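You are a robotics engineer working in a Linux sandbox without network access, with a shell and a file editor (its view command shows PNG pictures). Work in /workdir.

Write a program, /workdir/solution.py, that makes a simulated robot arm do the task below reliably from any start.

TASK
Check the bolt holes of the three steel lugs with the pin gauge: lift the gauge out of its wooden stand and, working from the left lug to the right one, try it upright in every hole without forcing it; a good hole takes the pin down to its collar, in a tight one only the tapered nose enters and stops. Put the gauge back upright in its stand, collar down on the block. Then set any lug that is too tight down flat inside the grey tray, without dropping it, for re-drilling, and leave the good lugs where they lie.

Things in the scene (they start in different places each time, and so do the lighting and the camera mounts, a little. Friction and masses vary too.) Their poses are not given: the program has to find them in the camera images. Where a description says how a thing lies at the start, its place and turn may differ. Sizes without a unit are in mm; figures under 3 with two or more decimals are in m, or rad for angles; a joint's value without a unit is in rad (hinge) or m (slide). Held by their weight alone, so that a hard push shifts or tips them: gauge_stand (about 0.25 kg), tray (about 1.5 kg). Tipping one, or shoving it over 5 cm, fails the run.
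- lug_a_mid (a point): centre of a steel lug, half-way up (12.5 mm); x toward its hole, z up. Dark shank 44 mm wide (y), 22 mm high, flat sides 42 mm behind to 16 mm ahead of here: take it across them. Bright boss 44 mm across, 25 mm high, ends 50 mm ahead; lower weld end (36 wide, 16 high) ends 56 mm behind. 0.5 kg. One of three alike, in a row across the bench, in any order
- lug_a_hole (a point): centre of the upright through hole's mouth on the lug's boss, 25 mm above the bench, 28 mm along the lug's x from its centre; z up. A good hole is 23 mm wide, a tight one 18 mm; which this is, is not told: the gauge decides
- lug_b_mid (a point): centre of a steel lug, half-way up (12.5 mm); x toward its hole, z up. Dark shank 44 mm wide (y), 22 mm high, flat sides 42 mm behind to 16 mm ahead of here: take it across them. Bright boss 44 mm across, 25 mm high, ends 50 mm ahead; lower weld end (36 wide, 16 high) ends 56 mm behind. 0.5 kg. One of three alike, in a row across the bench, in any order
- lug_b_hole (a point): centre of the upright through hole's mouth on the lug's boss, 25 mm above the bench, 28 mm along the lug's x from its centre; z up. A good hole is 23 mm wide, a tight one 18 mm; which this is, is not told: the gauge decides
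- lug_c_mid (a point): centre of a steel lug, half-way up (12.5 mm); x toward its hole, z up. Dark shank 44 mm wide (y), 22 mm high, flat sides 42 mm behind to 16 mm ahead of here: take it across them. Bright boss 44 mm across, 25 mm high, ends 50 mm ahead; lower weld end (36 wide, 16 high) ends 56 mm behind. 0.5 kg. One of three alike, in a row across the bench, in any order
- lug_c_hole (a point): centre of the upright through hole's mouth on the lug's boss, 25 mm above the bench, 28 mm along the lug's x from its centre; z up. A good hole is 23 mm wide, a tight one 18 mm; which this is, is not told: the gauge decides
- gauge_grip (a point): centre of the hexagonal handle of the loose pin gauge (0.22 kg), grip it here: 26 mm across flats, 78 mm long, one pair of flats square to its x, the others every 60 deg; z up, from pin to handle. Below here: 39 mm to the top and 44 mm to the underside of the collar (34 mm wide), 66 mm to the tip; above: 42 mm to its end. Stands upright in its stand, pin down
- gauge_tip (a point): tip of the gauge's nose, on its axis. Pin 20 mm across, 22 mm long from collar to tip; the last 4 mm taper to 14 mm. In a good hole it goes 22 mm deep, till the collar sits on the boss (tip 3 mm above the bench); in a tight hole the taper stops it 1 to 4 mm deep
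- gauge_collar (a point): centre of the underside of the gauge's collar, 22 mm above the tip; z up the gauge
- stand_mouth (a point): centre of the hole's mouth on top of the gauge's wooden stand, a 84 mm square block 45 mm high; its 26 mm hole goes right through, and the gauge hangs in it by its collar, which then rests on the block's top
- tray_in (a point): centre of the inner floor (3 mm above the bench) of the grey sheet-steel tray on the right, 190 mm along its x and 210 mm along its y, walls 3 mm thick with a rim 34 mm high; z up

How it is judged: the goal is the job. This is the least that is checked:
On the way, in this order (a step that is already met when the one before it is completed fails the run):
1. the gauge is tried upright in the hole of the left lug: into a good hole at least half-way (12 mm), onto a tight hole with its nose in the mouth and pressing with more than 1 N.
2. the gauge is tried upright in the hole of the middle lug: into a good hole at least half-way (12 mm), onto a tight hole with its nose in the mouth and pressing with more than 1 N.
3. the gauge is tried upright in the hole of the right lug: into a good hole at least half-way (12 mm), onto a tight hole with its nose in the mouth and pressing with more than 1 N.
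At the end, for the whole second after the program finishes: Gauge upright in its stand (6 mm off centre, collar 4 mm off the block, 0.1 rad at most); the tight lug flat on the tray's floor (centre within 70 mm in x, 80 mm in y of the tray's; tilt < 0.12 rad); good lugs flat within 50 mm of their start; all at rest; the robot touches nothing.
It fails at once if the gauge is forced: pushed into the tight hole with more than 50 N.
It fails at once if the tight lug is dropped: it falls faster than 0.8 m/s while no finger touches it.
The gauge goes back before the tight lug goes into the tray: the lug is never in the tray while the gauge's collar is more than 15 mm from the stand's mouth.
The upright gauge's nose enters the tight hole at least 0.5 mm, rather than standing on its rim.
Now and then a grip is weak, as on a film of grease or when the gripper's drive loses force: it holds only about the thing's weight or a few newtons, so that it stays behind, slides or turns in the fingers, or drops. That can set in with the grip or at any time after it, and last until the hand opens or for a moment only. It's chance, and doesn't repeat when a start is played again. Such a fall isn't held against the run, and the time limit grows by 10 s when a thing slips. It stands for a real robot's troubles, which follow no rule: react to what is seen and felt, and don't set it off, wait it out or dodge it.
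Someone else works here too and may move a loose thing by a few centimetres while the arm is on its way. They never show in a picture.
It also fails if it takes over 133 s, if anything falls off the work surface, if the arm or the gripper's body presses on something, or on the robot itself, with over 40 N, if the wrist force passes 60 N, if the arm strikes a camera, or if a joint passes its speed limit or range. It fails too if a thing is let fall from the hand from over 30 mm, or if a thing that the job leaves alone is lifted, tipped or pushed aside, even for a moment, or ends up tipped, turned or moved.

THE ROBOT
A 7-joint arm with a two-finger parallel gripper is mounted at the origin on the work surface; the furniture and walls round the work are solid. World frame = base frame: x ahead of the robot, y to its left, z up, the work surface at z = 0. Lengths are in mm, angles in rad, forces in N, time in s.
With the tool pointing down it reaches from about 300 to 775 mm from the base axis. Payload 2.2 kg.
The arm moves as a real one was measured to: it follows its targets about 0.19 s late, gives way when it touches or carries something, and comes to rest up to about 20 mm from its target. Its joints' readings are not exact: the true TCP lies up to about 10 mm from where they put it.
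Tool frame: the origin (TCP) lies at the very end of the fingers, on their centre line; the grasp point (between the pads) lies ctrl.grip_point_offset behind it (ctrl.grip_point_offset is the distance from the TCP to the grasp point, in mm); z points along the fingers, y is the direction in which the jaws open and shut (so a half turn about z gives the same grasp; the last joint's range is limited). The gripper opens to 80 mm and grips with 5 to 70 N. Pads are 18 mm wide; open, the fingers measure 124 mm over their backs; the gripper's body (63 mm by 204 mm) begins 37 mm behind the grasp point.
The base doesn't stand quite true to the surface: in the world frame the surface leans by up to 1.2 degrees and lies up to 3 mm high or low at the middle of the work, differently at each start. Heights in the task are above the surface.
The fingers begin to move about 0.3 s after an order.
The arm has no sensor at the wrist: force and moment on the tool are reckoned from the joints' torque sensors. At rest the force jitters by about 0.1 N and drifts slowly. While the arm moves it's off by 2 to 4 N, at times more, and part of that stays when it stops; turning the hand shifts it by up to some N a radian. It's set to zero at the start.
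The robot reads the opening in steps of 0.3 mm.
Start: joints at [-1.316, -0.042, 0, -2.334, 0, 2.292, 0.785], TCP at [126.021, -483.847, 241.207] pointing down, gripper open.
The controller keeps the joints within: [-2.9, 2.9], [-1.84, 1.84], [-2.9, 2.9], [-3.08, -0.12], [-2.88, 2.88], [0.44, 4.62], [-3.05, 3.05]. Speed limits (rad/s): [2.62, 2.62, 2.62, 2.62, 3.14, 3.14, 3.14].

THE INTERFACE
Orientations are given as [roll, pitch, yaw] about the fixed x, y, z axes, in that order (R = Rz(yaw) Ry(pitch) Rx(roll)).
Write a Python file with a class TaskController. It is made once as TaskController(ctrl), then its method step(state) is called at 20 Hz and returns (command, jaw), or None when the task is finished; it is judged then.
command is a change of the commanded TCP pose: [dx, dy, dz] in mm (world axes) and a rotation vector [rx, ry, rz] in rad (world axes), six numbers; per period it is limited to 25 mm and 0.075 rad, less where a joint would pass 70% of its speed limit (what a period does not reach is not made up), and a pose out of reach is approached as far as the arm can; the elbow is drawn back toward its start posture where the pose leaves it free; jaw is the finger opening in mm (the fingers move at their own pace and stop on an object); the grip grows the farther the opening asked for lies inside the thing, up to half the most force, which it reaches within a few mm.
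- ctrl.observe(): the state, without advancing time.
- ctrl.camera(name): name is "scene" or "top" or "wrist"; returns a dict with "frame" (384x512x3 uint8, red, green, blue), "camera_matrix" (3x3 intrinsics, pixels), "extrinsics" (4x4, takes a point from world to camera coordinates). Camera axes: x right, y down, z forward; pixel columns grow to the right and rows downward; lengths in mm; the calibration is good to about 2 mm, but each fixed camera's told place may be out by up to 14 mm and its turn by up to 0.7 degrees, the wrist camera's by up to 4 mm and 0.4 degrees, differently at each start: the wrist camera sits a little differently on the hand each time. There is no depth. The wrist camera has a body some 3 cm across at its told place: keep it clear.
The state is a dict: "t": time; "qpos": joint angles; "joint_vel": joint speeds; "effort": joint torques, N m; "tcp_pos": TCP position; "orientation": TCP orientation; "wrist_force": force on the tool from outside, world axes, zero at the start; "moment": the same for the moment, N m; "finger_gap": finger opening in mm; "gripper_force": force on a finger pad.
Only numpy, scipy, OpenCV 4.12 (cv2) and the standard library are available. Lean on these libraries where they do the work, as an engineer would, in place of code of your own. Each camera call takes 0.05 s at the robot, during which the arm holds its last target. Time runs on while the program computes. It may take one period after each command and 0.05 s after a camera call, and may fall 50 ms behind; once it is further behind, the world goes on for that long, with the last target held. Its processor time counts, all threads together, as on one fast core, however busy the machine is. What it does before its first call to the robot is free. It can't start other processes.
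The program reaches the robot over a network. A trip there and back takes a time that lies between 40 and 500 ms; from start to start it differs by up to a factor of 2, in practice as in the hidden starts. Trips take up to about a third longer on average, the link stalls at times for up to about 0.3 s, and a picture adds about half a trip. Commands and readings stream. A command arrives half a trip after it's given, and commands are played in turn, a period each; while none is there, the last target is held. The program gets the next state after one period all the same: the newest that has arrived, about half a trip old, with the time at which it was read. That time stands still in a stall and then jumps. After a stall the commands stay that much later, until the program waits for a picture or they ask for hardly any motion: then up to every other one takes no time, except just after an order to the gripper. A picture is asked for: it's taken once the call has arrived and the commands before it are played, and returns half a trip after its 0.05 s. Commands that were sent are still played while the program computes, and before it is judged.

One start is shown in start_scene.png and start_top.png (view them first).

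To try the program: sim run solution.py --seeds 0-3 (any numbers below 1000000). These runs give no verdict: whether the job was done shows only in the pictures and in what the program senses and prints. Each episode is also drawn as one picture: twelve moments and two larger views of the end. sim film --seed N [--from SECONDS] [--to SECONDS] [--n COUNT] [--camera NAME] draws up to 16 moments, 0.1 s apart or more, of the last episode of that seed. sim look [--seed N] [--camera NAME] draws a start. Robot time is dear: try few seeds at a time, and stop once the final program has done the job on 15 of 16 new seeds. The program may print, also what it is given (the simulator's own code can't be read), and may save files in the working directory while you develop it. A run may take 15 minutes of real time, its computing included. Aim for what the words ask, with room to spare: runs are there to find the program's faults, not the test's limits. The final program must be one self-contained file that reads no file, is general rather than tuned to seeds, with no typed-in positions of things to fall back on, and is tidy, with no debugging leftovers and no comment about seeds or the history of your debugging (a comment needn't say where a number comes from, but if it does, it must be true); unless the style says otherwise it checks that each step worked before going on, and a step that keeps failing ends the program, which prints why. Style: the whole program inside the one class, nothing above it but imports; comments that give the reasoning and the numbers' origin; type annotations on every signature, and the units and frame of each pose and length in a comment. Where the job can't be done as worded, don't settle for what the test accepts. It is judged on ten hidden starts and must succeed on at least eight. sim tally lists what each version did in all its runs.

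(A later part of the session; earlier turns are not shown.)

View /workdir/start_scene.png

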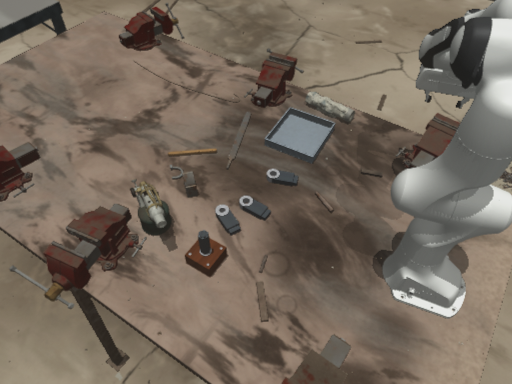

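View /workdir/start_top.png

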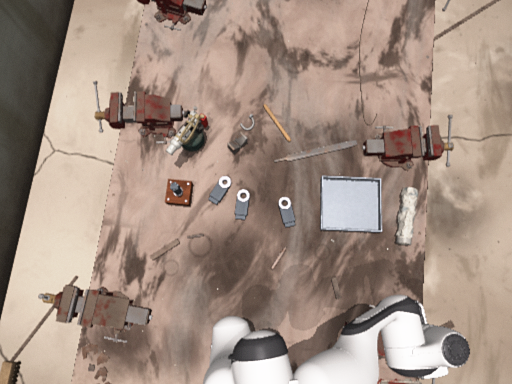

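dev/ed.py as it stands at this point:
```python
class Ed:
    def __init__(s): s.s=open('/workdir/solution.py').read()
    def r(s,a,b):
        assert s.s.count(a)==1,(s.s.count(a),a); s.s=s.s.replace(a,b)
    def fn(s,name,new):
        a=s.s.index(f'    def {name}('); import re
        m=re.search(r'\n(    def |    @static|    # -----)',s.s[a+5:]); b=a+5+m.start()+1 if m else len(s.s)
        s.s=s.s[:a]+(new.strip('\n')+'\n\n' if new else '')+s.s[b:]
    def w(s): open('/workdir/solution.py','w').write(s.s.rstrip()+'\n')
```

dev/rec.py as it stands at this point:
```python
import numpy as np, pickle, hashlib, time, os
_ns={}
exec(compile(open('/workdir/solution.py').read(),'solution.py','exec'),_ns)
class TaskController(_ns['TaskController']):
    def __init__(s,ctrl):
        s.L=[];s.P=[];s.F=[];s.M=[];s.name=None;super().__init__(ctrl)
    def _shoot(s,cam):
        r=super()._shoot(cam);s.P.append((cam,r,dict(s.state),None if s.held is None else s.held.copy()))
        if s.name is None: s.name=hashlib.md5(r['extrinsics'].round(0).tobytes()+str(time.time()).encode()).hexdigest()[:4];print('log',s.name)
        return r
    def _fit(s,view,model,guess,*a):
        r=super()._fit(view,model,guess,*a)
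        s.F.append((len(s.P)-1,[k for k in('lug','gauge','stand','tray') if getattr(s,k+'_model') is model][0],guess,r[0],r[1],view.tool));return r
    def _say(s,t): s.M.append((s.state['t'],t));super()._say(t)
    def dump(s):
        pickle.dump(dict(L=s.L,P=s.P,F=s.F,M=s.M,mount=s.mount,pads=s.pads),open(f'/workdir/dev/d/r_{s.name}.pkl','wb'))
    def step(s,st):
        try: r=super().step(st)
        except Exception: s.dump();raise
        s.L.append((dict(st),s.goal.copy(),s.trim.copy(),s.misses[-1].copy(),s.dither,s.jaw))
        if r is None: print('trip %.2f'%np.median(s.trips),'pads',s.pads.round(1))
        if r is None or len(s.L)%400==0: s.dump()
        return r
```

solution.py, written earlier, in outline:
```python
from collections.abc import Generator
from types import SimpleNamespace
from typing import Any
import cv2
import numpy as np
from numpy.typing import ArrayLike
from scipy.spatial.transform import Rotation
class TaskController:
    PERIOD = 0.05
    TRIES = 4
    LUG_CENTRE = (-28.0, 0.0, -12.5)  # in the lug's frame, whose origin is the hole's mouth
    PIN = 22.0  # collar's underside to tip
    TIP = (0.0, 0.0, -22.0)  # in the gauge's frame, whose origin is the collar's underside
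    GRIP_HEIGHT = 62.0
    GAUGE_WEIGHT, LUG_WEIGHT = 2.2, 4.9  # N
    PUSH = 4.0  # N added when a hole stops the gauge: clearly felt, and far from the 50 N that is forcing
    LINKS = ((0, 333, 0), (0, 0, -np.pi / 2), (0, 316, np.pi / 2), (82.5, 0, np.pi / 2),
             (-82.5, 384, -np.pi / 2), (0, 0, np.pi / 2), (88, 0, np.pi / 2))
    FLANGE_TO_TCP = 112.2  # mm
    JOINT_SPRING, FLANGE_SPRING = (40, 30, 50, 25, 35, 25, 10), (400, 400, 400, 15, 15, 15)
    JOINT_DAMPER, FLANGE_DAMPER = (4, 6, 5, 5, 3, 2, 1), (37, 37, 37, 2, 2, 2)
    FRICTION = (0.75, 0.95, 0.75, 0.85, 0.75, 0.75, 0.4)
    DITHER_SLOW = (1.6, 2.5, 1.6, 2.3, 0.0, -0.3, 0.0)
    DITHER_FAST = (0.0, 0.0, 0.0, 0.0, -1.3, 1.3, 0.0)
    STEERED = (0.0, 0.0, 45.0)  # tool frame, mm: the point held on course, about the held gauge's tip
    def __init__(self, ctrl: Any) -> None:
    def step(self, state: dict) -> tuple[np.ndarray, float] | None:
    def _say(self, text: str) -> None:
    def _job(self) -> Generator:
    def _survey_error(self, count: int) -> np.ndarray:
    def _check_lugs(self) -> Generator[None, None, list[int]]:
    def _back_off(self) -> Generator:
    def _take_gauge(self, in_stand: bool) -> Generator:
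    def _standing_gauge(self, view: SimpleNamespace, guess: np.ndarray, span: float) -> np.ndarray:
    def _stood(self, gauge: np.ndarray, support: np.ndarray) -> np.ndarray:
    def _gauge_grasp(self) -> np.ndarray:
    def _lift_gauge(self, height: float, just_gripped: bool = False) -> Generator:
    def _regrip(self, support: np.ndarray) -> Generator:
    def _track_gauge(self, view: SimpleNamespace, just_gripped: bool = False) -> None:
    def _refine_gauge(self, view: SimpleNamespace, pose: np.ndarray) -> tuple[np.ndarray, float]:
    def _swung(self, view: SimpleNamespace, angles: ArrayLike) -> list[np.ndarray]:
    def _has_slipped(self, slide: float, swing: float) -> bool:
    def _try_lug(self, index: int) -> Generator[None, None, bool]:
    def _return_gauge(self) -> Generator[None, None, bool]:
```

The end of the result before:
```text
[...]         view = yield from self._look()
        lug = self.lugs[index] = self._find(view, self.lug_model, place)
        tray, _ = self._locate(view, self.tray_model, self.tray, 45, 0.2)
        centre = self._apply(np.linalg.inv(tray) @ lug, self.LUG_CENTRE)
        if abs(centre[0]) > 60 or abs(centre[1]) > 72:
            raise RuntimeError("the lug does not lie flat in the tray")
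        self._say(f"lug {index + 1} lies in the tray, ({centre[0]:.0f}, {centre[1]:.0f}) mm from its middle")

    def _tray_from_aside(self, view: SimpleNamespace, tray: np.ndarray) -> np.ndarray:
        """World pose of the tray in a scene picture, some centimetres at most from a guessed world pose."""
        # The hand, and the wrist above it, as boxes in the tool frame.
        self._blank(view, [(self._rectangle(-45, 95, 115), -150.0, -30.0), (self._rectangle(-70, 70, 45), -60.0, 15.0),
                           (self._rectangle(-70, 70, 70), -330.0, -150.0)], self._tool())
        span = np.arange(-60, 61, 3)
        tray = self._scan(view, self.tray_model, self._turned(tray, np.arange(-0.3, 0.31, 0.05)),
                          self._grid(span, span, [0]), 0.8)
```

```bash
cd /workdir/dev; python3 - <<'E'
from ed import Ed
e=Ed()
a=e.s.index("    def _check_lugs");b=e.s.index("    def _track_gauge")
e.s=e.s[:a]+'''    def _check_lugs(self) -> Generator[None, None, list[int]]:
        """Try every hole and put the gauge back. Returns the indices of the tight lugs."""
        good, failures = [], [0] * (len(self.lugs) + 1)
        while True:
            try:
                if self.held is None:
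                    yield from self._take_gauge()
                if len(good) == len(self.lugs):
                    yield from self._hang_gauge()
                    self._see_gauge_in_stand((yield from self._look()))
                    return [index for index, passed in enumerate(good) if not passed]
                good.append((yield from self._try_lug(len(good))))
                lug = self.lugs[len(good) - 1]
                # Only from lug to lug may the gauge travel lower than the stand's top, 20 mm above theirs.
                height = lug[2, 3] + (38 if len(good) == len(self.lugs) else 24)
                yield from self._lift_gauge(height, self.lug_model, lug if good[-1] else None)
            except RuntimeError as failure:
                failures[len(good)] += 1
                if failures[len(good)] >= self.TRIES:
                    raise
                yield from self._back_off(failure)

    def _back_off(self, failure: RuntimeError) -> Generator:
        """After a failed step: stop pushing and rise straight up, with the hand open if it is empty."""
        self._say(f"{failure}; trying again")
        self.push, self.fine, self.width = 0.0, False, self.width * (self.held is not None)
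        self.goal = self._pose((0, 0, max(0.0, self._tool()[2, 3] - self.goal[2, 3]))) @ self.goal
        if self.held is None:
            self.jaw = max(self.jaw, 55.0)
            yield from self._wait(self._delay() + 0.6)
        # The TCP goes high enough for a held gauge's tip, or else the bare fingers, to pass over the stand.
        height = self.stand[2, 3] + (95 if self.held is not None else 115)
        try:
            yield from self._rise(max(5.0, height - self.goal[2, 3]), 90)
        except RuntimeError as loss:
            yield from self._back_off(loss)
        self.free = True

    # ------------------------------------------------------------------ the gauge

    def _take_gauge(self) -> Generator:
        """Find the gauge, in its stand or where it fell, grip it across two flats and lift it clear."""
        model, hole = self.stand_model, None
        if self.lost is not None:
            model, hole = yield from self._find_lost_gauge()
            if self.gauge[2, 2] < 0.9:
                # A lying gauge is stood in the stand by a leaning hand, and then gripped as usual.
                yield from self._pick_up_gauge()
                yield from self._hang_gauge()
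                model = self.stand_model
                hole = None
            elif hole is None:
                model = None
        if model is self.stand_model and hole is None:
            # The camera stays on the robot's side of the hand, away from the tall things beyond the work.
            yield from self._glide(self._downward(self.stand[:3, 3] + [0, 0, 135], np.pi), 350)
            view = yield from self._look()
            hole = self.stand = self._find(view, self.stand_model, self.stand)
            self.gauge = self._standing_gauge(view, self.stand)
        self.jaw = 80.0
        yield from self._glide(self._pose((0, 0, 50)) @ self._gauge_grasp(), 200)
        yield from self._glide(self._gauge_grasp(), 110)
        yield from self._close_on_gauge()
        yield from self._lift_gauge(self.stand[2, 3] + 18, model, hole)

    def _close_on_gauge(self) -> Generator:
        """With the open fingers beside the standing gauge's handle: measure it once more, line up and grip."""
        view = yield from self._look()
        self.gauge = self._standing_gauge(view, self.gauge, 0.1)
        self.jaw = 46.0
        yield from self._glide(self._gauge_grasp(), 40, fine=True)
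        yield from self._settle(1.2, 2.0)
        yield from self._grip(self.gauge, 26.0, self.GAUGE_WEIGHT)

    def _standing_gauge(self, view: SimpleNamespace, guess: np.ndarray, swing: float = np.pi / 6) -> np.ndarray:
        """World pose of the gauge standing at about a guessed world pose, turned by at most swing (rad) from it."""
        gauge, match = self._locate(view, self.gauge_model, guess, 5, swing)
        if match < 0.55:
            self.lost = guess[:3, 3]
            raise RuntimeError(f"the gauge is not where it should stand (match {match:.2f})")
        return gauge

    def _stood(self, hole: np.ndarray) -> np.ndarray:
        """World pose that the held gauge takes when let go, hanging by its collar in a hole (world pose)."""
        seat = np.linalg.inv(hole) @ self._tool() @ self.held
        return hole @ self._pose((seat[0, 3], seat[1, 3], 0), (0, 0, self._yaw(seat)))

    def _gauge_grasp(self) -> np.ndarray:
        """World pose of the tool on the handle: of the six ways across its flats, that with the camera to the robot."""
        sixths = round((np.pi - self._yaw(self.gauge)) / (np.pi / 3))
        self.gauge = self._turned(self.gauge, [sixths * np.pi / 3])[0]
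        return self.gauge @ self._pose((0, 0, self.GRIP_HEIGHT), (np.pi, 0, 0)) @ self._pose(-self.pads)

    def _lift_gauge(self, height: float, model: SimpleNamespace | None, hole: np.ndarray | None) -> Generator:
        """Draw the gauge straight up till its tip is at a world height (mm), and see that it came along.

        If it is in a hole that can hold it (a model's, at a world pose), a grip that has slipped is renewed there.
        """
        for last in (False, False, True):
            if self.slipped and hole is not None:
                self._say("taking a new grip")
                self.gauge = self._stood(hole)
                yield from self._release(46.0)
                yield from self._glide(self._gauge_grasp(), 40, fine=True)
                yield from self._close_on_gauge()
            yield from self._rise(height - self._apply(self.goal @ self.held, self.TIP)[2], 60, fine=True)
            self.free = True
            self._track_gauge((yield from self._look()))
            if last or hole is None or not self.slipped:
                return
            hole = yield from self._seat_gauge(model, hole)

    def _seat_gauge(self, model: SimpleNamespace, hole: np.ndarray) -> Generator[None, None, np.ndarray]:
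        """Lower the gauge to its collar into a hole known to take it. Takes and returns the thing's world pose."""
        hole, depth, off_centre, _ = yield from self._probe(model, hole)
        if depth < self.PIN - 4 or off_centre > 5:
            raise RuntimeError(f"the gauge went {depth:.1f} mm into the {model.name}, {off_centre:.1f} mm off centre")
        return hole

    def _hang_gauge(self) -> Generator:
        """Hang the gauge in its stand, let go and rise above it."""
        self.stand = yield from self._seat_gauge(self.stand_model, self.stand)
        self.gauge = self._stood(self.stand)
        yield from self._release(70.0)
        yield from self._rise(72, 150)

    def _see_gauge_in_stand(self, view: SimpleNamespace) -> None:
        self.stand = self._find(view, self.stand_model, self.stand)
        self.gauge = self._standing_gauge(view, self.gauge)
        seat = np.linalg.inv(self.stand) @ self.gauge
        # Hanging properly, it has 3 mm of play in the hole.
        if np.linalg.norm(seat[:2, 3]) > 4.5 or abs(seat[2, 3]) > 3 or seat[2, 2] < np.cos(0.07):
            raise RuntimeError("the gauge does not sit right in its stand")
        self._say("the gauge is back in its stand")

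    def _find_lost_gauge(self) -> Generator[None, None, tuple[SimpleNamespace | None, np.ndarray | None]]:
        """Look for the gauge round the place where it was lost, and note its pose.

        Returns the model and world pose of the thing that it hangs in by its collar, if any.
        """
        # From this height the picture covers some 400 by 300 mm of the bench.
        yield from self._glide(self._downward([*self.lost[:2], self.stand[2, 3] + 175], np.pi), 250)
        self.jaw = 80.0
        view = yield from self._look()
        things = [(self.stand_model, self.stand)] + [(self.lug_model, lug) for lug in self.lugs]
        fits = [(*self._locate(view, self.gauge_model, hole, 5, np.pi / 6), model, hole) for model, hole in things]
        # It may also stand on its nose, in a tight hole or on the bench.
        bench = self.stand @ self._pose((0, 0, -45))
        bench = bench @ self._pose([*self._apply(np.linalg.inv(bench), self.lost)[:2], 0])
        perches = [(lug @ self._pose((0, 0, self.PIN - 2.7)), 5) for lug in self.lugs]
        for guess, span in perches + [(bench @ self._pose((0, 0, self.PIN)), 50)]:
            fits.append((*self._locate(view, self.gauge_model, guess, span, np.pi / 6), None, None))
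        if max(fit[1] for fit in fits) < 0.75:
            for model, hole in things:
                self._blank(view, model.solids, hole)
            fits.append((*self._lying_gauge(view, bench), None, None))
        self.gauge, match, model, hole = max(fits, key=lambda fit: fit[1])
        if match < 0.55:
            raise RuntimeError(f"the gauge is nowhere to be seen (match {match:.2f})")
        self._say(f"the gauge {'stands' if self.gauge[2, 2] > 0.9 else 'lies'} at {self.gauge[:3, 3].round()}")
        self.lost = None
        # A fit may have slid from one height to another, so where it stands is read from its pose.
        return next(((model, hole) for model, hole in things if self.gauge[2, 2] > 0.9
                     and np.linalg.norm(self.gauge[:3, 3] - hole[:3, 3]) < 8), (None, None))

    def _lying_gauge(self, view: SimpleNamespace, bench: np.ndarray) -> tuple[np.ndarray, float]:
        """World pose and match of the gauge lying within 150 mm of a place on the bench (world pose)."""
        # Its handle is a cool bar on the warm bench.
        warmth = view.logs[..., 0] - view.logs[..., 2]
        cool = np.clip(np.median(warmth) - warmth, 0, 0.2) * view.clear
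        span, yaws = np.arange(-150, 151, 5), np.arange(0, np.pi, np.pi / 24)
        spots = self._apply(bench, self._grid(span, span, [15]))
        bar, beside = (self._grid(np.linspace(-42, 42, 6), across, [0]) for across in ((-7, 7), (-23, 23)))
        scores = np.array([self._shifted(view, cool, self._apply(turn, bar), spots).mean(1)
                           - self._shifted(view, cool, self._apply(turn, beside), spots).mean(1)
                           for turn in self._turned(np.eye(4), yaws)])
        view.clear[:300] = 1.0  # it may lie across a lug; only the fingers, below this row, stay blanked
        fits, near = [], np.arange(-15, 16, 2.5)
        for _ in range(3):
            yaw, spot = np.unravel_index(scores.argmax(), scores.shape)
            scores[:, np.linalg.norm(spots - spots[spot], axis=1) < 50] = -np.inf
            # On collar and handle it slopes by 0.05 rad, with a flat down; with an end on a lug, by more.
            poses = [self._pose(spots[spot] + [0, 0, 45 * abs(slope - 0.05)], (0, 0, yaws[yaw] + flip + turn))
                     @ self._pose((0, 0, 0), (0, np.pi / 2 + slope, 0)) @ self._pose((0, 0, -38), (0, 0, np.pi / 6))
                     for flip, turn, slope in self._grid((0, np.pi), np.arange(-0.15, 0.16, 0.05), (0.05, -0.25, 0.3))]
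            rough = self._scan(view, self.gauge_model, poses, self._grid(near, near, [0]), 1.8)
            fits.append(self._fit(view, self.gauge_model, rough, (3, 3, 5, 0.03, 0.03, 0.1), (0, 0, 38)))
        return max(fits, key=lambda fit: fit[1])

    def _pick_up_gauge(self) -> Generator:
        """Grip the lying gauge and bring it upright near the stand.

        Of the quarter turn, the hand leans 0.6 rad one way to pick it up and the rest the other way after.
        """

        def grasp() -> np.ndarray:
            pin = -self.gauge[:3, 2]
            side = np.cross(pin, [0, 0, 1]) / np.linalg.norm(pin[:2])
            frame = np.eye(4)
            # 2 mm above the axis, so that the fingertips' corners stay off the bench.
            frame[:3] = np.c_[pin, side, np.cross(pin, side), self._apply(self.gauge, (0, 0, 48)) + [0, 0, 2]]
            return frame @ self._pose((0, 0, 0), (0, 0.6, 0)) @ self._pose(-self.pads)

        self.lost, self.jaw = self.gauge[:3, 3], 46.0
        yield from self._glide(self._pose((0, 0, 110)) @ grasp(), 250)
        yield from self._glide(self._pose((0, 0, 35)) @ grasp(), 150)
        view = yield from self._look()
        span = np.arange(-10, 11, 1.5)
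        poses = [self._pose(self.gauge[:3, 3], (0, 0, turn)) @ self._pose(-self.gauge[:3, 3]) @ self.gauge
                 for turn in np.arange(-0.09, 0.1, 0.03)]
        rough = self._scan(view, self.gauge_model, poses, self._grid(span, span, np.arange(-6, 7, 3)), 2.0)
        self.gauge, match = self._fit(view, self.gauge_model, rough, (5, 5, 5, 0.05, 0.05, 0.2), (0, 0, 38))
        if match < 0.5:
            raise RuntimeError(f"the lying gauge is not to be seen from near (match {match:.2f})")
        yield from self._reach_down(grasp())
        yield from self._grip(self.gauge, 28.0, self.GAUGE_WEIGHT)  # across flats or corners, 26 to 30 mm
        yield from self._rise(140, 130)
        self.free = True
        # The hand turns in the open space on the robot's side of the stand, and then leans in the arm's own plane.
        bearing = np.arctan2(self.stand[1, 3], self.stand[0, 3])
        yield from self._glide(self._downward([450 * np.cos(bearing), 450 * np.sin(bearing), self.goal[2, 3]],
                                              bearing + np.pi), 220)
        self._track_gauge((yield from self._look()))
        yield from self._glide(self._over(self.stand, 45, -40), 200)

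'''+e.s[b:]
e.r('''        model, hole = self.stand_model, None
        if self.lost is not None:
            model, hole = yield from self._find_lost_gauge()
            if self.gauge[2, 2] < 0.9:
                # A lying gauge is stood in the stand by a leaning hand, and then gripped as usual.
                yield from self._pick_up_gauge()
                yield from self._hang_gauge()
                model = self.stand_model
                hole = None
            elif hole is None:
                model = None
        if model is self.stand_model and hole is None:
''','''        model, hole, in_stand = None, None, self.lost is None
        if not in_stand:
            model, hole = yield from self._find_lost_gauge()
            if self.gauge[2, 2] < 0.9:
                # A lying gauge is stood in the stand by a leaning hand, and then gripped as usual.
                yield from self._pick_up_gauge()
                yield from self._hang_gauge()
                in_stand = True
        if in_stand:
''')
e.r("            hole = self.stand = self._find(view, self.stand_model, self.stand)\n            self.gauge = self._standing_gauge(view, self.stand)\n",
    "            self.stand = self._find(view, self.stand_model, self.stand)\n            model, hole, self.gauge = self.stand_model, self.stand, self._standing_gauge(view, self.stand)\n")
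e.r("""        self.lost = None
        # A fit""","""        self.lost = self.gauge[:3, 3]
        # A fit""")
e.r("""        fits = [(*self._locate(view, self.gauge_model, hole, 5, np.pi / 6), model, hole) for model, hole in things]
""","""        fits = [self._locate(view, self.gauge_model, hole, 5, np.pi / 6) for _, hole in things]
""")
e.r("fits.append((*self._locate(view, self.gauge_model, guess, span, np.pi / 6), None, None))","fits.append(self._locate(view, self.gauge_model, guess, span, np.pi / 6))")
e.r("fits.append((*self._lying_gauge(view, bench), None, None))","fits.append(self._lying_gauge(view, bench))")
e.r("self.gauge, match, model, hole = max(","self.gauge, match = max(")
e.r("        # A fit may have slid from one height to another, so where it stands is read from its pose.\n","")
e.r("self.lost, self.jaw = self.gauge[:3, 3], 46.0","self.jaw = 46.0")
e.r("""                self.gauge = self._stood(hole)
""","""                self.gauge = self._stood(hole)
                self.lost = self.gauge[:3, 3]  # where to look for it, should the new grip fail
""")
# tracking
e.r("def _track_gauge(self, view: SimpleNamespace, just_gripped: bool = False)","def _track_gauge(self, view: SimpleNamespace)")
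e.r("""        guess = view.tool @ self.held
        across =""","""        guess, just_gripped = view.tool @ self.held, self.held is self.gripped
        across =""")
e.r("""            shifts = self._grid(aside, across, along) @ guess[:3, :3].T
            rough = self._scan(view, self.gauge_model, self._swung(view, swings), shifts, 1.8)
""","""            axes = np.array([np.cross(view.tool[:3, 1], guess[:3, 2]), view.tool[:3, 1], guess[:3, 2]])
            rough = self._scan(view, self.gauge_model, self._swung(view, swings),
                               self._grid(aside, across, along) @ axes, 1.8)
""")
e.r("self._has_slipped(3.5, 0.15)","self._has_slipped(4.0, 0.15)")
e.r("if 0.5 < depth < 7 and","if 0.5 < depth < 8 and")
e.fn('_return_gauge','')
e.fn('_over','''
    def _over(self, hole: np.ndarray, height: float, beyond: float = 0.0) -> np.ndarray:
        """World pose of the tool that stands the held gauge on a hole's axis (world pose), tip at a height (mm).

        beyond (mm) sets it off to the side away from the camera, so that the collar does not hide the hole.
        """
        # The hand keeps its heading, as far as the last joint's range allows.
        heading = min(self._split(self.goal)[3], np.arctan2(hole[1, 3], hole[0, 3]) + 3.3)
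        tool = self._pose((0, 0, height + self.PIN)) @ np.linalg.inv(self.held)
        tool = self._turned(hole, [heading - self._split(hole @ tool)[3]])[0] @ tool
        return self._pose((-beyond * np.cos(heading), -beyond * np.sin(heading), 0)) @ tool
''')
e.fn('_probe','''
    def _probe(self, model: SimpleNamespace,
               hole: np.ndarray) -> Generator[None, None, tuple[np.ndarray, float, float, float]]:
        """Lower the gauge into the hole of a thing last seen at a world pose, and push on it gently.

        Returns the thing's world pose, the tip's depth and distance from the hole's axis (mm), and the push (N).
        """
        height = max(20.0, self._apply(self.goal @ self.held, self.TIP)[2] - hole[2, 3])
        beyond = 20.0 if self.held[2, 2] < -0.85 else -25.0  # a leaning hand's camera looks past the tip as it is
        for _ in range(self.TRIES):
            yield from self._glide(self._over(hole, height, beyond), 220)
            view = yield from self._look()
            self._track_gauge(view)
            guess, hole = hole, self._find(view, model, hole)
            if np.linalg.norm(hole[:2, 3] - guess[:2, 3]) < 14:  # else the view was a poor one
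                break
        yield from self._glide(self._over(hole, 4.0), 70, fine=True)
        yield from self._settle(0.55 if model is self.lug_model else 1.2, 1.5)

        def depth(tool: np.ndarray) -> float:
            return float(-self._apply(np.linalg.inv(hole) @ tool @ self.held, self.TIP)[2])

        # Slowly into the mouth. If a tight hole stops the nose (at 2.7 mm), the goal runs only 7 mm
        # ahead, which is 4 N on an arm of about 0.55 N/mm. Past 7 mm the pin itself is surely in.
        idle, waited = [self.state["wrist_force"][2]], 0.0
        while depth(self._tool()) < 7 and waited < self._delay():
            self.free = self.free and depth(self._tool()) < -1
            if self.free:
                idle.append(self.state["wrist_force"][2])
            if depth(self.goal) < 10:
                yield from self._sink(hole[:3, 2], 10.0)
            else:
                waited += self.PERIOD
                yield from self._tick()
        self.free = False
        if depth(self._tool()) >= 7:
            while depth(self.goal) < self.PIN + 1.5 and self.misses[-1][2] < 7:
                yield from self._sink(hole[:3, 2], 28.0)
        # The rest of the push is asked for as a force: a goal pressed deeper would shove sideways too.
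        for share in (0.25, 0.5, 0.75, 1, 1, 1):
            self.push = share * self.PUSH
            yield from self._tick()
        view = yield from self._look()
        force, self.push = self.state["wrist_force"][2] - np.mean(idle), 0.0
        self._track_gauge(view)
        seen, match = self._locate(view, model, hole, 5, 0.0, height_known=True)
        if match < 0.45:
            raise RuntimeError(f"the hole is no longer under the gauge (match {match:.2f})")
        hole = self._pose(seen[:3, 3] - hole[:3, 3]) @ hole
        tip = self._apply(np.linalg.inv(hole) @ view.tool @ self.held, self.TIP)
        return hole, depth(view.tool), float(np.linalg.norm(tip[:2])), float(force)

    # ------------------------------------------------------------------ the tight lug
''')
e.fn('_reject_lug','''
    def _reject_lug(self, index: int, slot: float) -> Generator:
        """Bring a lug into the tray, slot (mm) along the tray's y from its middle, and see that it lies flat there."""
        self.lost = None
        for last in [False] * self.TRIES + [True]:
            try:
                if self.held is None:
                    view = yield from self._look_at_lug(index)
                    if self._lies_in_tray(view, self.lugs[index]):
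                        self._say(f"lug {index + 1} lies flat in the tray")
                        return
                    if last:
                        break
                    yield from self._take_lug(index)
                yield from self._place_lug(index, slot)
            except RuntimeError as failure:
                if last:
                    raise
                yield from self._back_off(failure)
        raise RuntimeError(f"lug {index + 1} does not come to lie flat in the tray")

    def _look_at_lug(self, index: int) -> Generator[None, None, SimpleNamespace]:
        """Measure a lug from above, where it was last seen or where it was lost."""
        lug = self.lugs[index]
        if self.lost is not None:
            lug = self._pose([*(self.lost - lug[:3, 3])[:2], 0]) @ lug
        # At this height the fingers pass over the gauge, and the hand may turn its camera to the boss.
        yield from self._glide(self._downward([*self._apply(lug, self.LUG_CENTRE)[:2], self.stand[2, 3] + 120],
                                              self._yaw(lug)), 300)
        self.jaw = 55.0  # 5.5 mm to spare on either side; wider, and a finger might land on a neighbour
        view = yield from self._look()
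        if self.lost is None:
            self.lugs[index] = self._find(view, self.lug_model, lug)
        else:
            for other in self.lugs[:index] + self.lugs[index + 1:]:
                self._blank(view, [(self._circle(20, 16), -1.0, 0.0)], other)  # without its boss it is not taken for this one
            self.lugs[index], self.lost = self._fallen_lug(view, lug), None
        return view

    def _fallen_lug(self, view: SimpleNamespace, guess: np.ndarray) -> np.ndarray:
        """World pose of a lug that fell near a guessed world pose and may lean on something."""
        flat = self._locate(view, self.lug_model, guess, 100, 1.6)
        if flat[1] < 0.7:
            pose, near = flat[0], np.arange(-9, 10, 3)
            poses = [pose @ self._pose((0, 0, 0), (0, 0, turn)) @ self._pose((0, 0, 0), (roll, pitch, 0))
                     for turn, roll, pitch in self._grid((-0.15, 0, 0.15), np.arange(-0.6, 0.7, 0.2), np.arange(-0.45, 0.5, 0.15))]
            shifts = (self._grid(near, near, np.arange(0, 0.17, 0.04))
                      @ np.array([[1, 0, 0], [0, 1, 0], view.eye - pose[:3, 3]]))
            leaning = self._fit(view, self.lug_model, self._scan(view, self.lug_model, poses, shifts, 2.0),
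                                (5, 5, 8, 0.2, 0.2, 0.1))
            flat = max(flat, leaning, key=lambda fit: fit[1])
        if flat[1] < 0.5:
            raise RuntimeError(f"the fallen lug is nowhere to be seen (match {flat[1]:.2f})")
        return self._levelled(flat[0])

    def _lies_in_tray(self, view: SimpleNamespace, lug: np.ndarray) -> bool:
        """Whether a lug at a world pose lies flat in the tray, 10 mm inside the bounds that the task sets."""
        centre = self._apply(lug, self.LUG_CENTRE)
        if np.any(np.abs(self._apply(np.linalg.inv(self.tray), centre)[:2]) > 110):
            return False
        tray, _ = self._locate(view, self.tray_model, self.tray, 30, 0.1, height_known=True)
        centre = self._apply(np.linalg.inv(tray), centre)
        # Flat on the floor, its centre is 18.5 mm below the rim.
        return bool(abs(centre[0]) < 60 and abs(centre[1]) < 70 and centre[2] < -8
                    and lug[:3, 2] @ self.stand[:3, 2] > np.cos(0.08))
''')
e.fn('_take_lug','''
    def _take_lug(self, index: int) -> Generator:
        """Grip a lug across its shank and lift it higher than the tray's rim."""
        lug = self.lugs[index]
        grasp = self._lug_grasp(lug)
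        above = self._pose((0, 0, 34)) @ lug @ grasp  # fingertips some 14 mm over the boss
        if np.linalg.norm(above[:2, 3] - self.goal[:2, 3]) > 15:
            yield from self._glide(self._pose((0, 0, self.goal[2, 3] - above[2, 3])) @ above, 150)
        yield from self._glide(above, 180)
        seen, match = self._locate((yield from self._look()), self.lug_model, lug, 6, 0.0)
        if match < 0.5:
            raise RuntimeError(f"the lug is no longer under the hand (match {match:.2f})")
        lug = self.lugs[index] = self._levelled(seen)
        yield from self._reach_down(lug @ grasp)
        yield from self._grip(lug, 44.0, self.LUG_WEIGHT)
        yield from self._rise(55, 70, fine=True)  # the rim is 34 mm high
        self.free = True
        self._track_lug((yield from self._look()))
        if self.slipped:
            yield from self._set_down(lug)
            raise RuntimeError("the lug has slipped in the fingers and was put back")

    def _reach_down(self, grasp: np.ndarray) -> Generator:
        """Line the open fingers up just above a thing that lies on the bench, and lower them to a world pose."""
        yield from self._glide(self._pose((0, 0, 28)) @ grasp, 40, fine=True)
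        yield from self._settle(1.2, 3.0)
        self.free = False
        yield from self._glide(grasp, 35, fine=True)
        yield from self._wait(self._delay() + 0.1)
        if self._tool()[2, 3] - self.goal[2, 3] > 8:
            raise RuntimeError("a finger has landed on something")
''')
e.r("""        self.lugs[index] = place
        yield from self._set_down(place)
        yield from self._rise(150, 250)
        view = yield from self._look()
        lug = self.lugs[index] = self._find(view, self.lug_model, place)
        tray, _ = self._locate(view, self.tray_model, self.tray, 45, 0.2)
        centre = self._apply(np.linalg.inv(tray) @ lug, self.LUG_CENTRE)
        if abs(centre[0]) > 60 or abs(centre[1]) > 72:
            raise RuntimeError("the lug does not lie flat in the tray")
        self._say(f"lug {index + 1} lies in the tray, ({centre[0]:.0f}, {centre[1]:.0f}) mm from its middle")
""","""        self._track_lug((yield from self._look()))
        self.lugs[index] = place
        yield from self._set_down(place)
        yield from self._rise(50, 150)
""")
e.r("Set the held lug down in the tray and see from above that it lies flat there.","Set the held lug down in the tray, slot (mm) along the tray's y from its middle.")
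e.r("> tool[2, 3] + 12:","> tool[2, 3] + 15:")
# find / level
e.r("(5, 5, 0.3 if height_known else 8, 0.01, 0.01, 0.1))","(5, 5, 0.3 if height_known else 8, 0.025, 0.025, 0.1))")
e.r("""(match {best_match:.2f})")
        return best
""","""(match {best_match:.2f})")
        return best if model is self.stand_model else self._levelled(best)

    def _levelled(self, lug: np.ndarray) -> np.ndarray:
        \"\"\"A lug's world pose, if it lies flat, with the bench's slope as the stand shows it, which is more exact.\"\"\"
        seat = np.linalg.inv(self.stand) @ lug
        return lug if seat[2, 2] < np.cos(0.1) else self.stand @ self._pose(seat[:3, 3], (0, 0, self._yaw(seat)))
""")
# gripper
e.r("self.width, self.load, self.slipped = width, weight, False","self.width, self.load, self.slipped, self.lost = width, weight, False, None")
e.r("> 2.5:\n            self.held = None","> 3:\n            self.held = None")
e.fn('_tick','''
    def _tick(self) -> Generator:
        """Let one period pass, and notice if the grip goes slack or the hand has lost what it held."""
        yield
        if self.held is None:
            return
        if self.state["finger_gap"] < self.width - 7:
            self.lost = (self._tool() @ self.held)[:3, 3]
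            self.held, self.load = None, 0.0
            raise RuntimeError("the hand has lost what it held")
        if self.state["gripper_force"] < 10 and not self.slipped:  # a sound grip shows 35 N
            self.slipped = True
            self._say("the grip has gone slack")
''')
e.r("self.push, self.fine, self.width = 0.0, False, self.width * (self.held is not None)","self.push, self.fine = 0.0, False")
e.r("self.held, self.width, self.load, self.fine = None, 0.0, 0.0, False","self.held, self.load, self.fine = None, 0.0, False")
e.r("self.load * steered[2]","(self.load - self.push) * steered[2]")
e.r("        self.held = None  # pose","        self.push = 0.0  # downward force asked of the tool, N\n        self.held = None  # pose")
e.r("        self.pads = np.array","        self.lost = None  # world position (mm) at which a thing left the hand, until it is gripped again\n        self.pads = np.array")
e.r("        self.gauge = self.stand\n","")
e.r("abs(gaps[-1] - gaps[-4]) < 0.4:","abs(gaps[-1] - gaps[-4]) < 0.4 and self.state[\"t\"] > times[-4] + 0.1:")
e.r("""        start, gaps = self.state["t"], []
        while self.state["t"] < start + 3:
            yield
            gaps.append(self.state["finger_gap"])
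            if len(gaps) > 3 and gaps[-1] < width + 5 and abs(gaps[-1] - gaps[-4]) < 0.4 and self.state["t"] > times[-4] + 0.1:
                break
        if abs(gaps[-1] - width) > 3:
            self.held = None
            raise RuntimeError(f"the fingers closed to {gaps[-1]:.1f} mm instead of {width:.0f}")
""","""        start = since = self.state["t"]
        gap = self.state["finger_gap"]
        while self.state["t"] < start + 3 and (gap > width + 5 or self.state["t"] < since + 0.15):
            yield
            if abs(self.state["finger_gap"] - gap) > 0.4:  # more than one step of the reading: still closing
                gap, since = self.state["finger_gap"], self.state["t"]
        if abs(gap - width) > 3:
            self.held = None
            raise RuntimeError(f"the fingers closed to {gap:.1f} mm instead of {width:.0f}")
""")
e.w()
E
python3 -c "import sys;sys.path.insert(0,'..');import solution"; cd ..; time sim run dev/rec.py --seeds 3-6
```

```text
seed 3: ran (78.72 s, 1.16 s of it while the program computed)
  peaks (forces smoothed over 0.04 s; joint_speed as a share of its limit): {'wrist_N': 8.07, 'joint_speed': 0.38}; upsets: ['lug_b was moved 25 mm at 3.8 s']
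  printed:
    log 4494
      22.8 s  lug 1: 21.5 mm deep, 0.6 mm off centre, 4 N: good
      32.1 s  lug 2: 22.0 mm deep, 0.9 mm off centre, 7 N: good
      42.5 s  lug 3: 3.1 mm deep, 1.1 mm off centre, 6 N: tight
      55.3 s  the gauge is back in its stand
      77.1 s  lug 3 lies flat in the tray
      77.1 s  done: gauge in its stand, 1 lug(s) in the tray
    trip 0.37 pads [ 0.   0.5 -8.8]
seed 4: ran (76.08 s, 0.86 s of it while the program computed)
  peaks (forces smoothed over 0.04 s; joint_speed as a share of its limit): {'wrist_N': 8.66, 'joint_speed': 0.38}
  printed:
    log 88c0
      21.5 s  lug 1: 21.2 mm deep, 0.9 mm off centre, 5 N: good
      30.6 s  lug 2: 2.6 mm deep, 0.7 mm off centre, 4 N: tight
      39.1 s  lug 3: 22.1 mm deep, 0.4 mm off centre, 5 N: good
      52.7 s  the gauge is back in its stand
      74.5 s  lug 2 lies flat in the tray
      74.5 s  done: gauge in its stand, 1 lug(s) in the tray
    trip 0.35 pads [ 0.   0.2 -8.8]
seed 5: ran (75.22 s, 0.72 s of it while the program computed)
  peaks (forces smoothed over 0.04 s; joint_speed as a share of its limit): {'wrist_N': 8.22, 'joint_speed': 0.37}
  printed:
    log 0a40
      21.6 s  lug 1: 2.8 mm deep, 0.8 mm off centre, 8 N: tight
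      29.6 s  lug 2: 21.9 mm deep, 1.0 mm off centre, 5 N: good
      38.3 s  lug 3: 22.2 mm deep, 1.0 mm off centre, 5 N: good
      51.6 s  the gauge is back in its stand
      73.7 s  lug 1 lies flat in the tray
      73.7 s  done: gauge in its stand, 1 lug(s) in the tray
    trip 0.32 pads [ 0.   1.1 -8.8]
seed 6: ran (77.86 s, 1.0 s of it while the program computed)
  peaks (forces smoothed over 0.04 s; joint_speed as a share of its limit): {'wrist_N': 7.92, 'joint_speed': 0.56}
  printed:
    log 6a96
      19.7 s  lug 1: 0.9 mm deep, 3.6 mm off centre, 9 N: no clear verdict; trying again
      26.3 s  lug 1: 2.6 mm deep, 0.8 mm off centre, 8 N: tight
      34.6 s  lug 2: 22.0 mm deep, 1.1 mm off centre, 6 N: good
      43.3 s  lug 3: 22.4 mm deep, 0.7 mm off centre, 6 N: good
      55.3 s  the gauge is back in its stand
      76.3 s  lug 1 lies flat in the tray
      76.3 s  done: gauge in its stand, 1 lug(s) in the tray
    trip 0.27 pads [ 0.   1.4 -8.8]
seed 3 drawn, picture: /workdir/pics/film_12_3.png
seed 4 drawn, picture: /workdir/pics/film_12_4.png
seed 5 drawn, picture: /workdir/pics/film_12_5.png
seed 6 drawn, picture: /workdir/pics/film_12_6.png
4 run

real	6m39.936s
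user	0m0.078s
sys	0m0.017s
```

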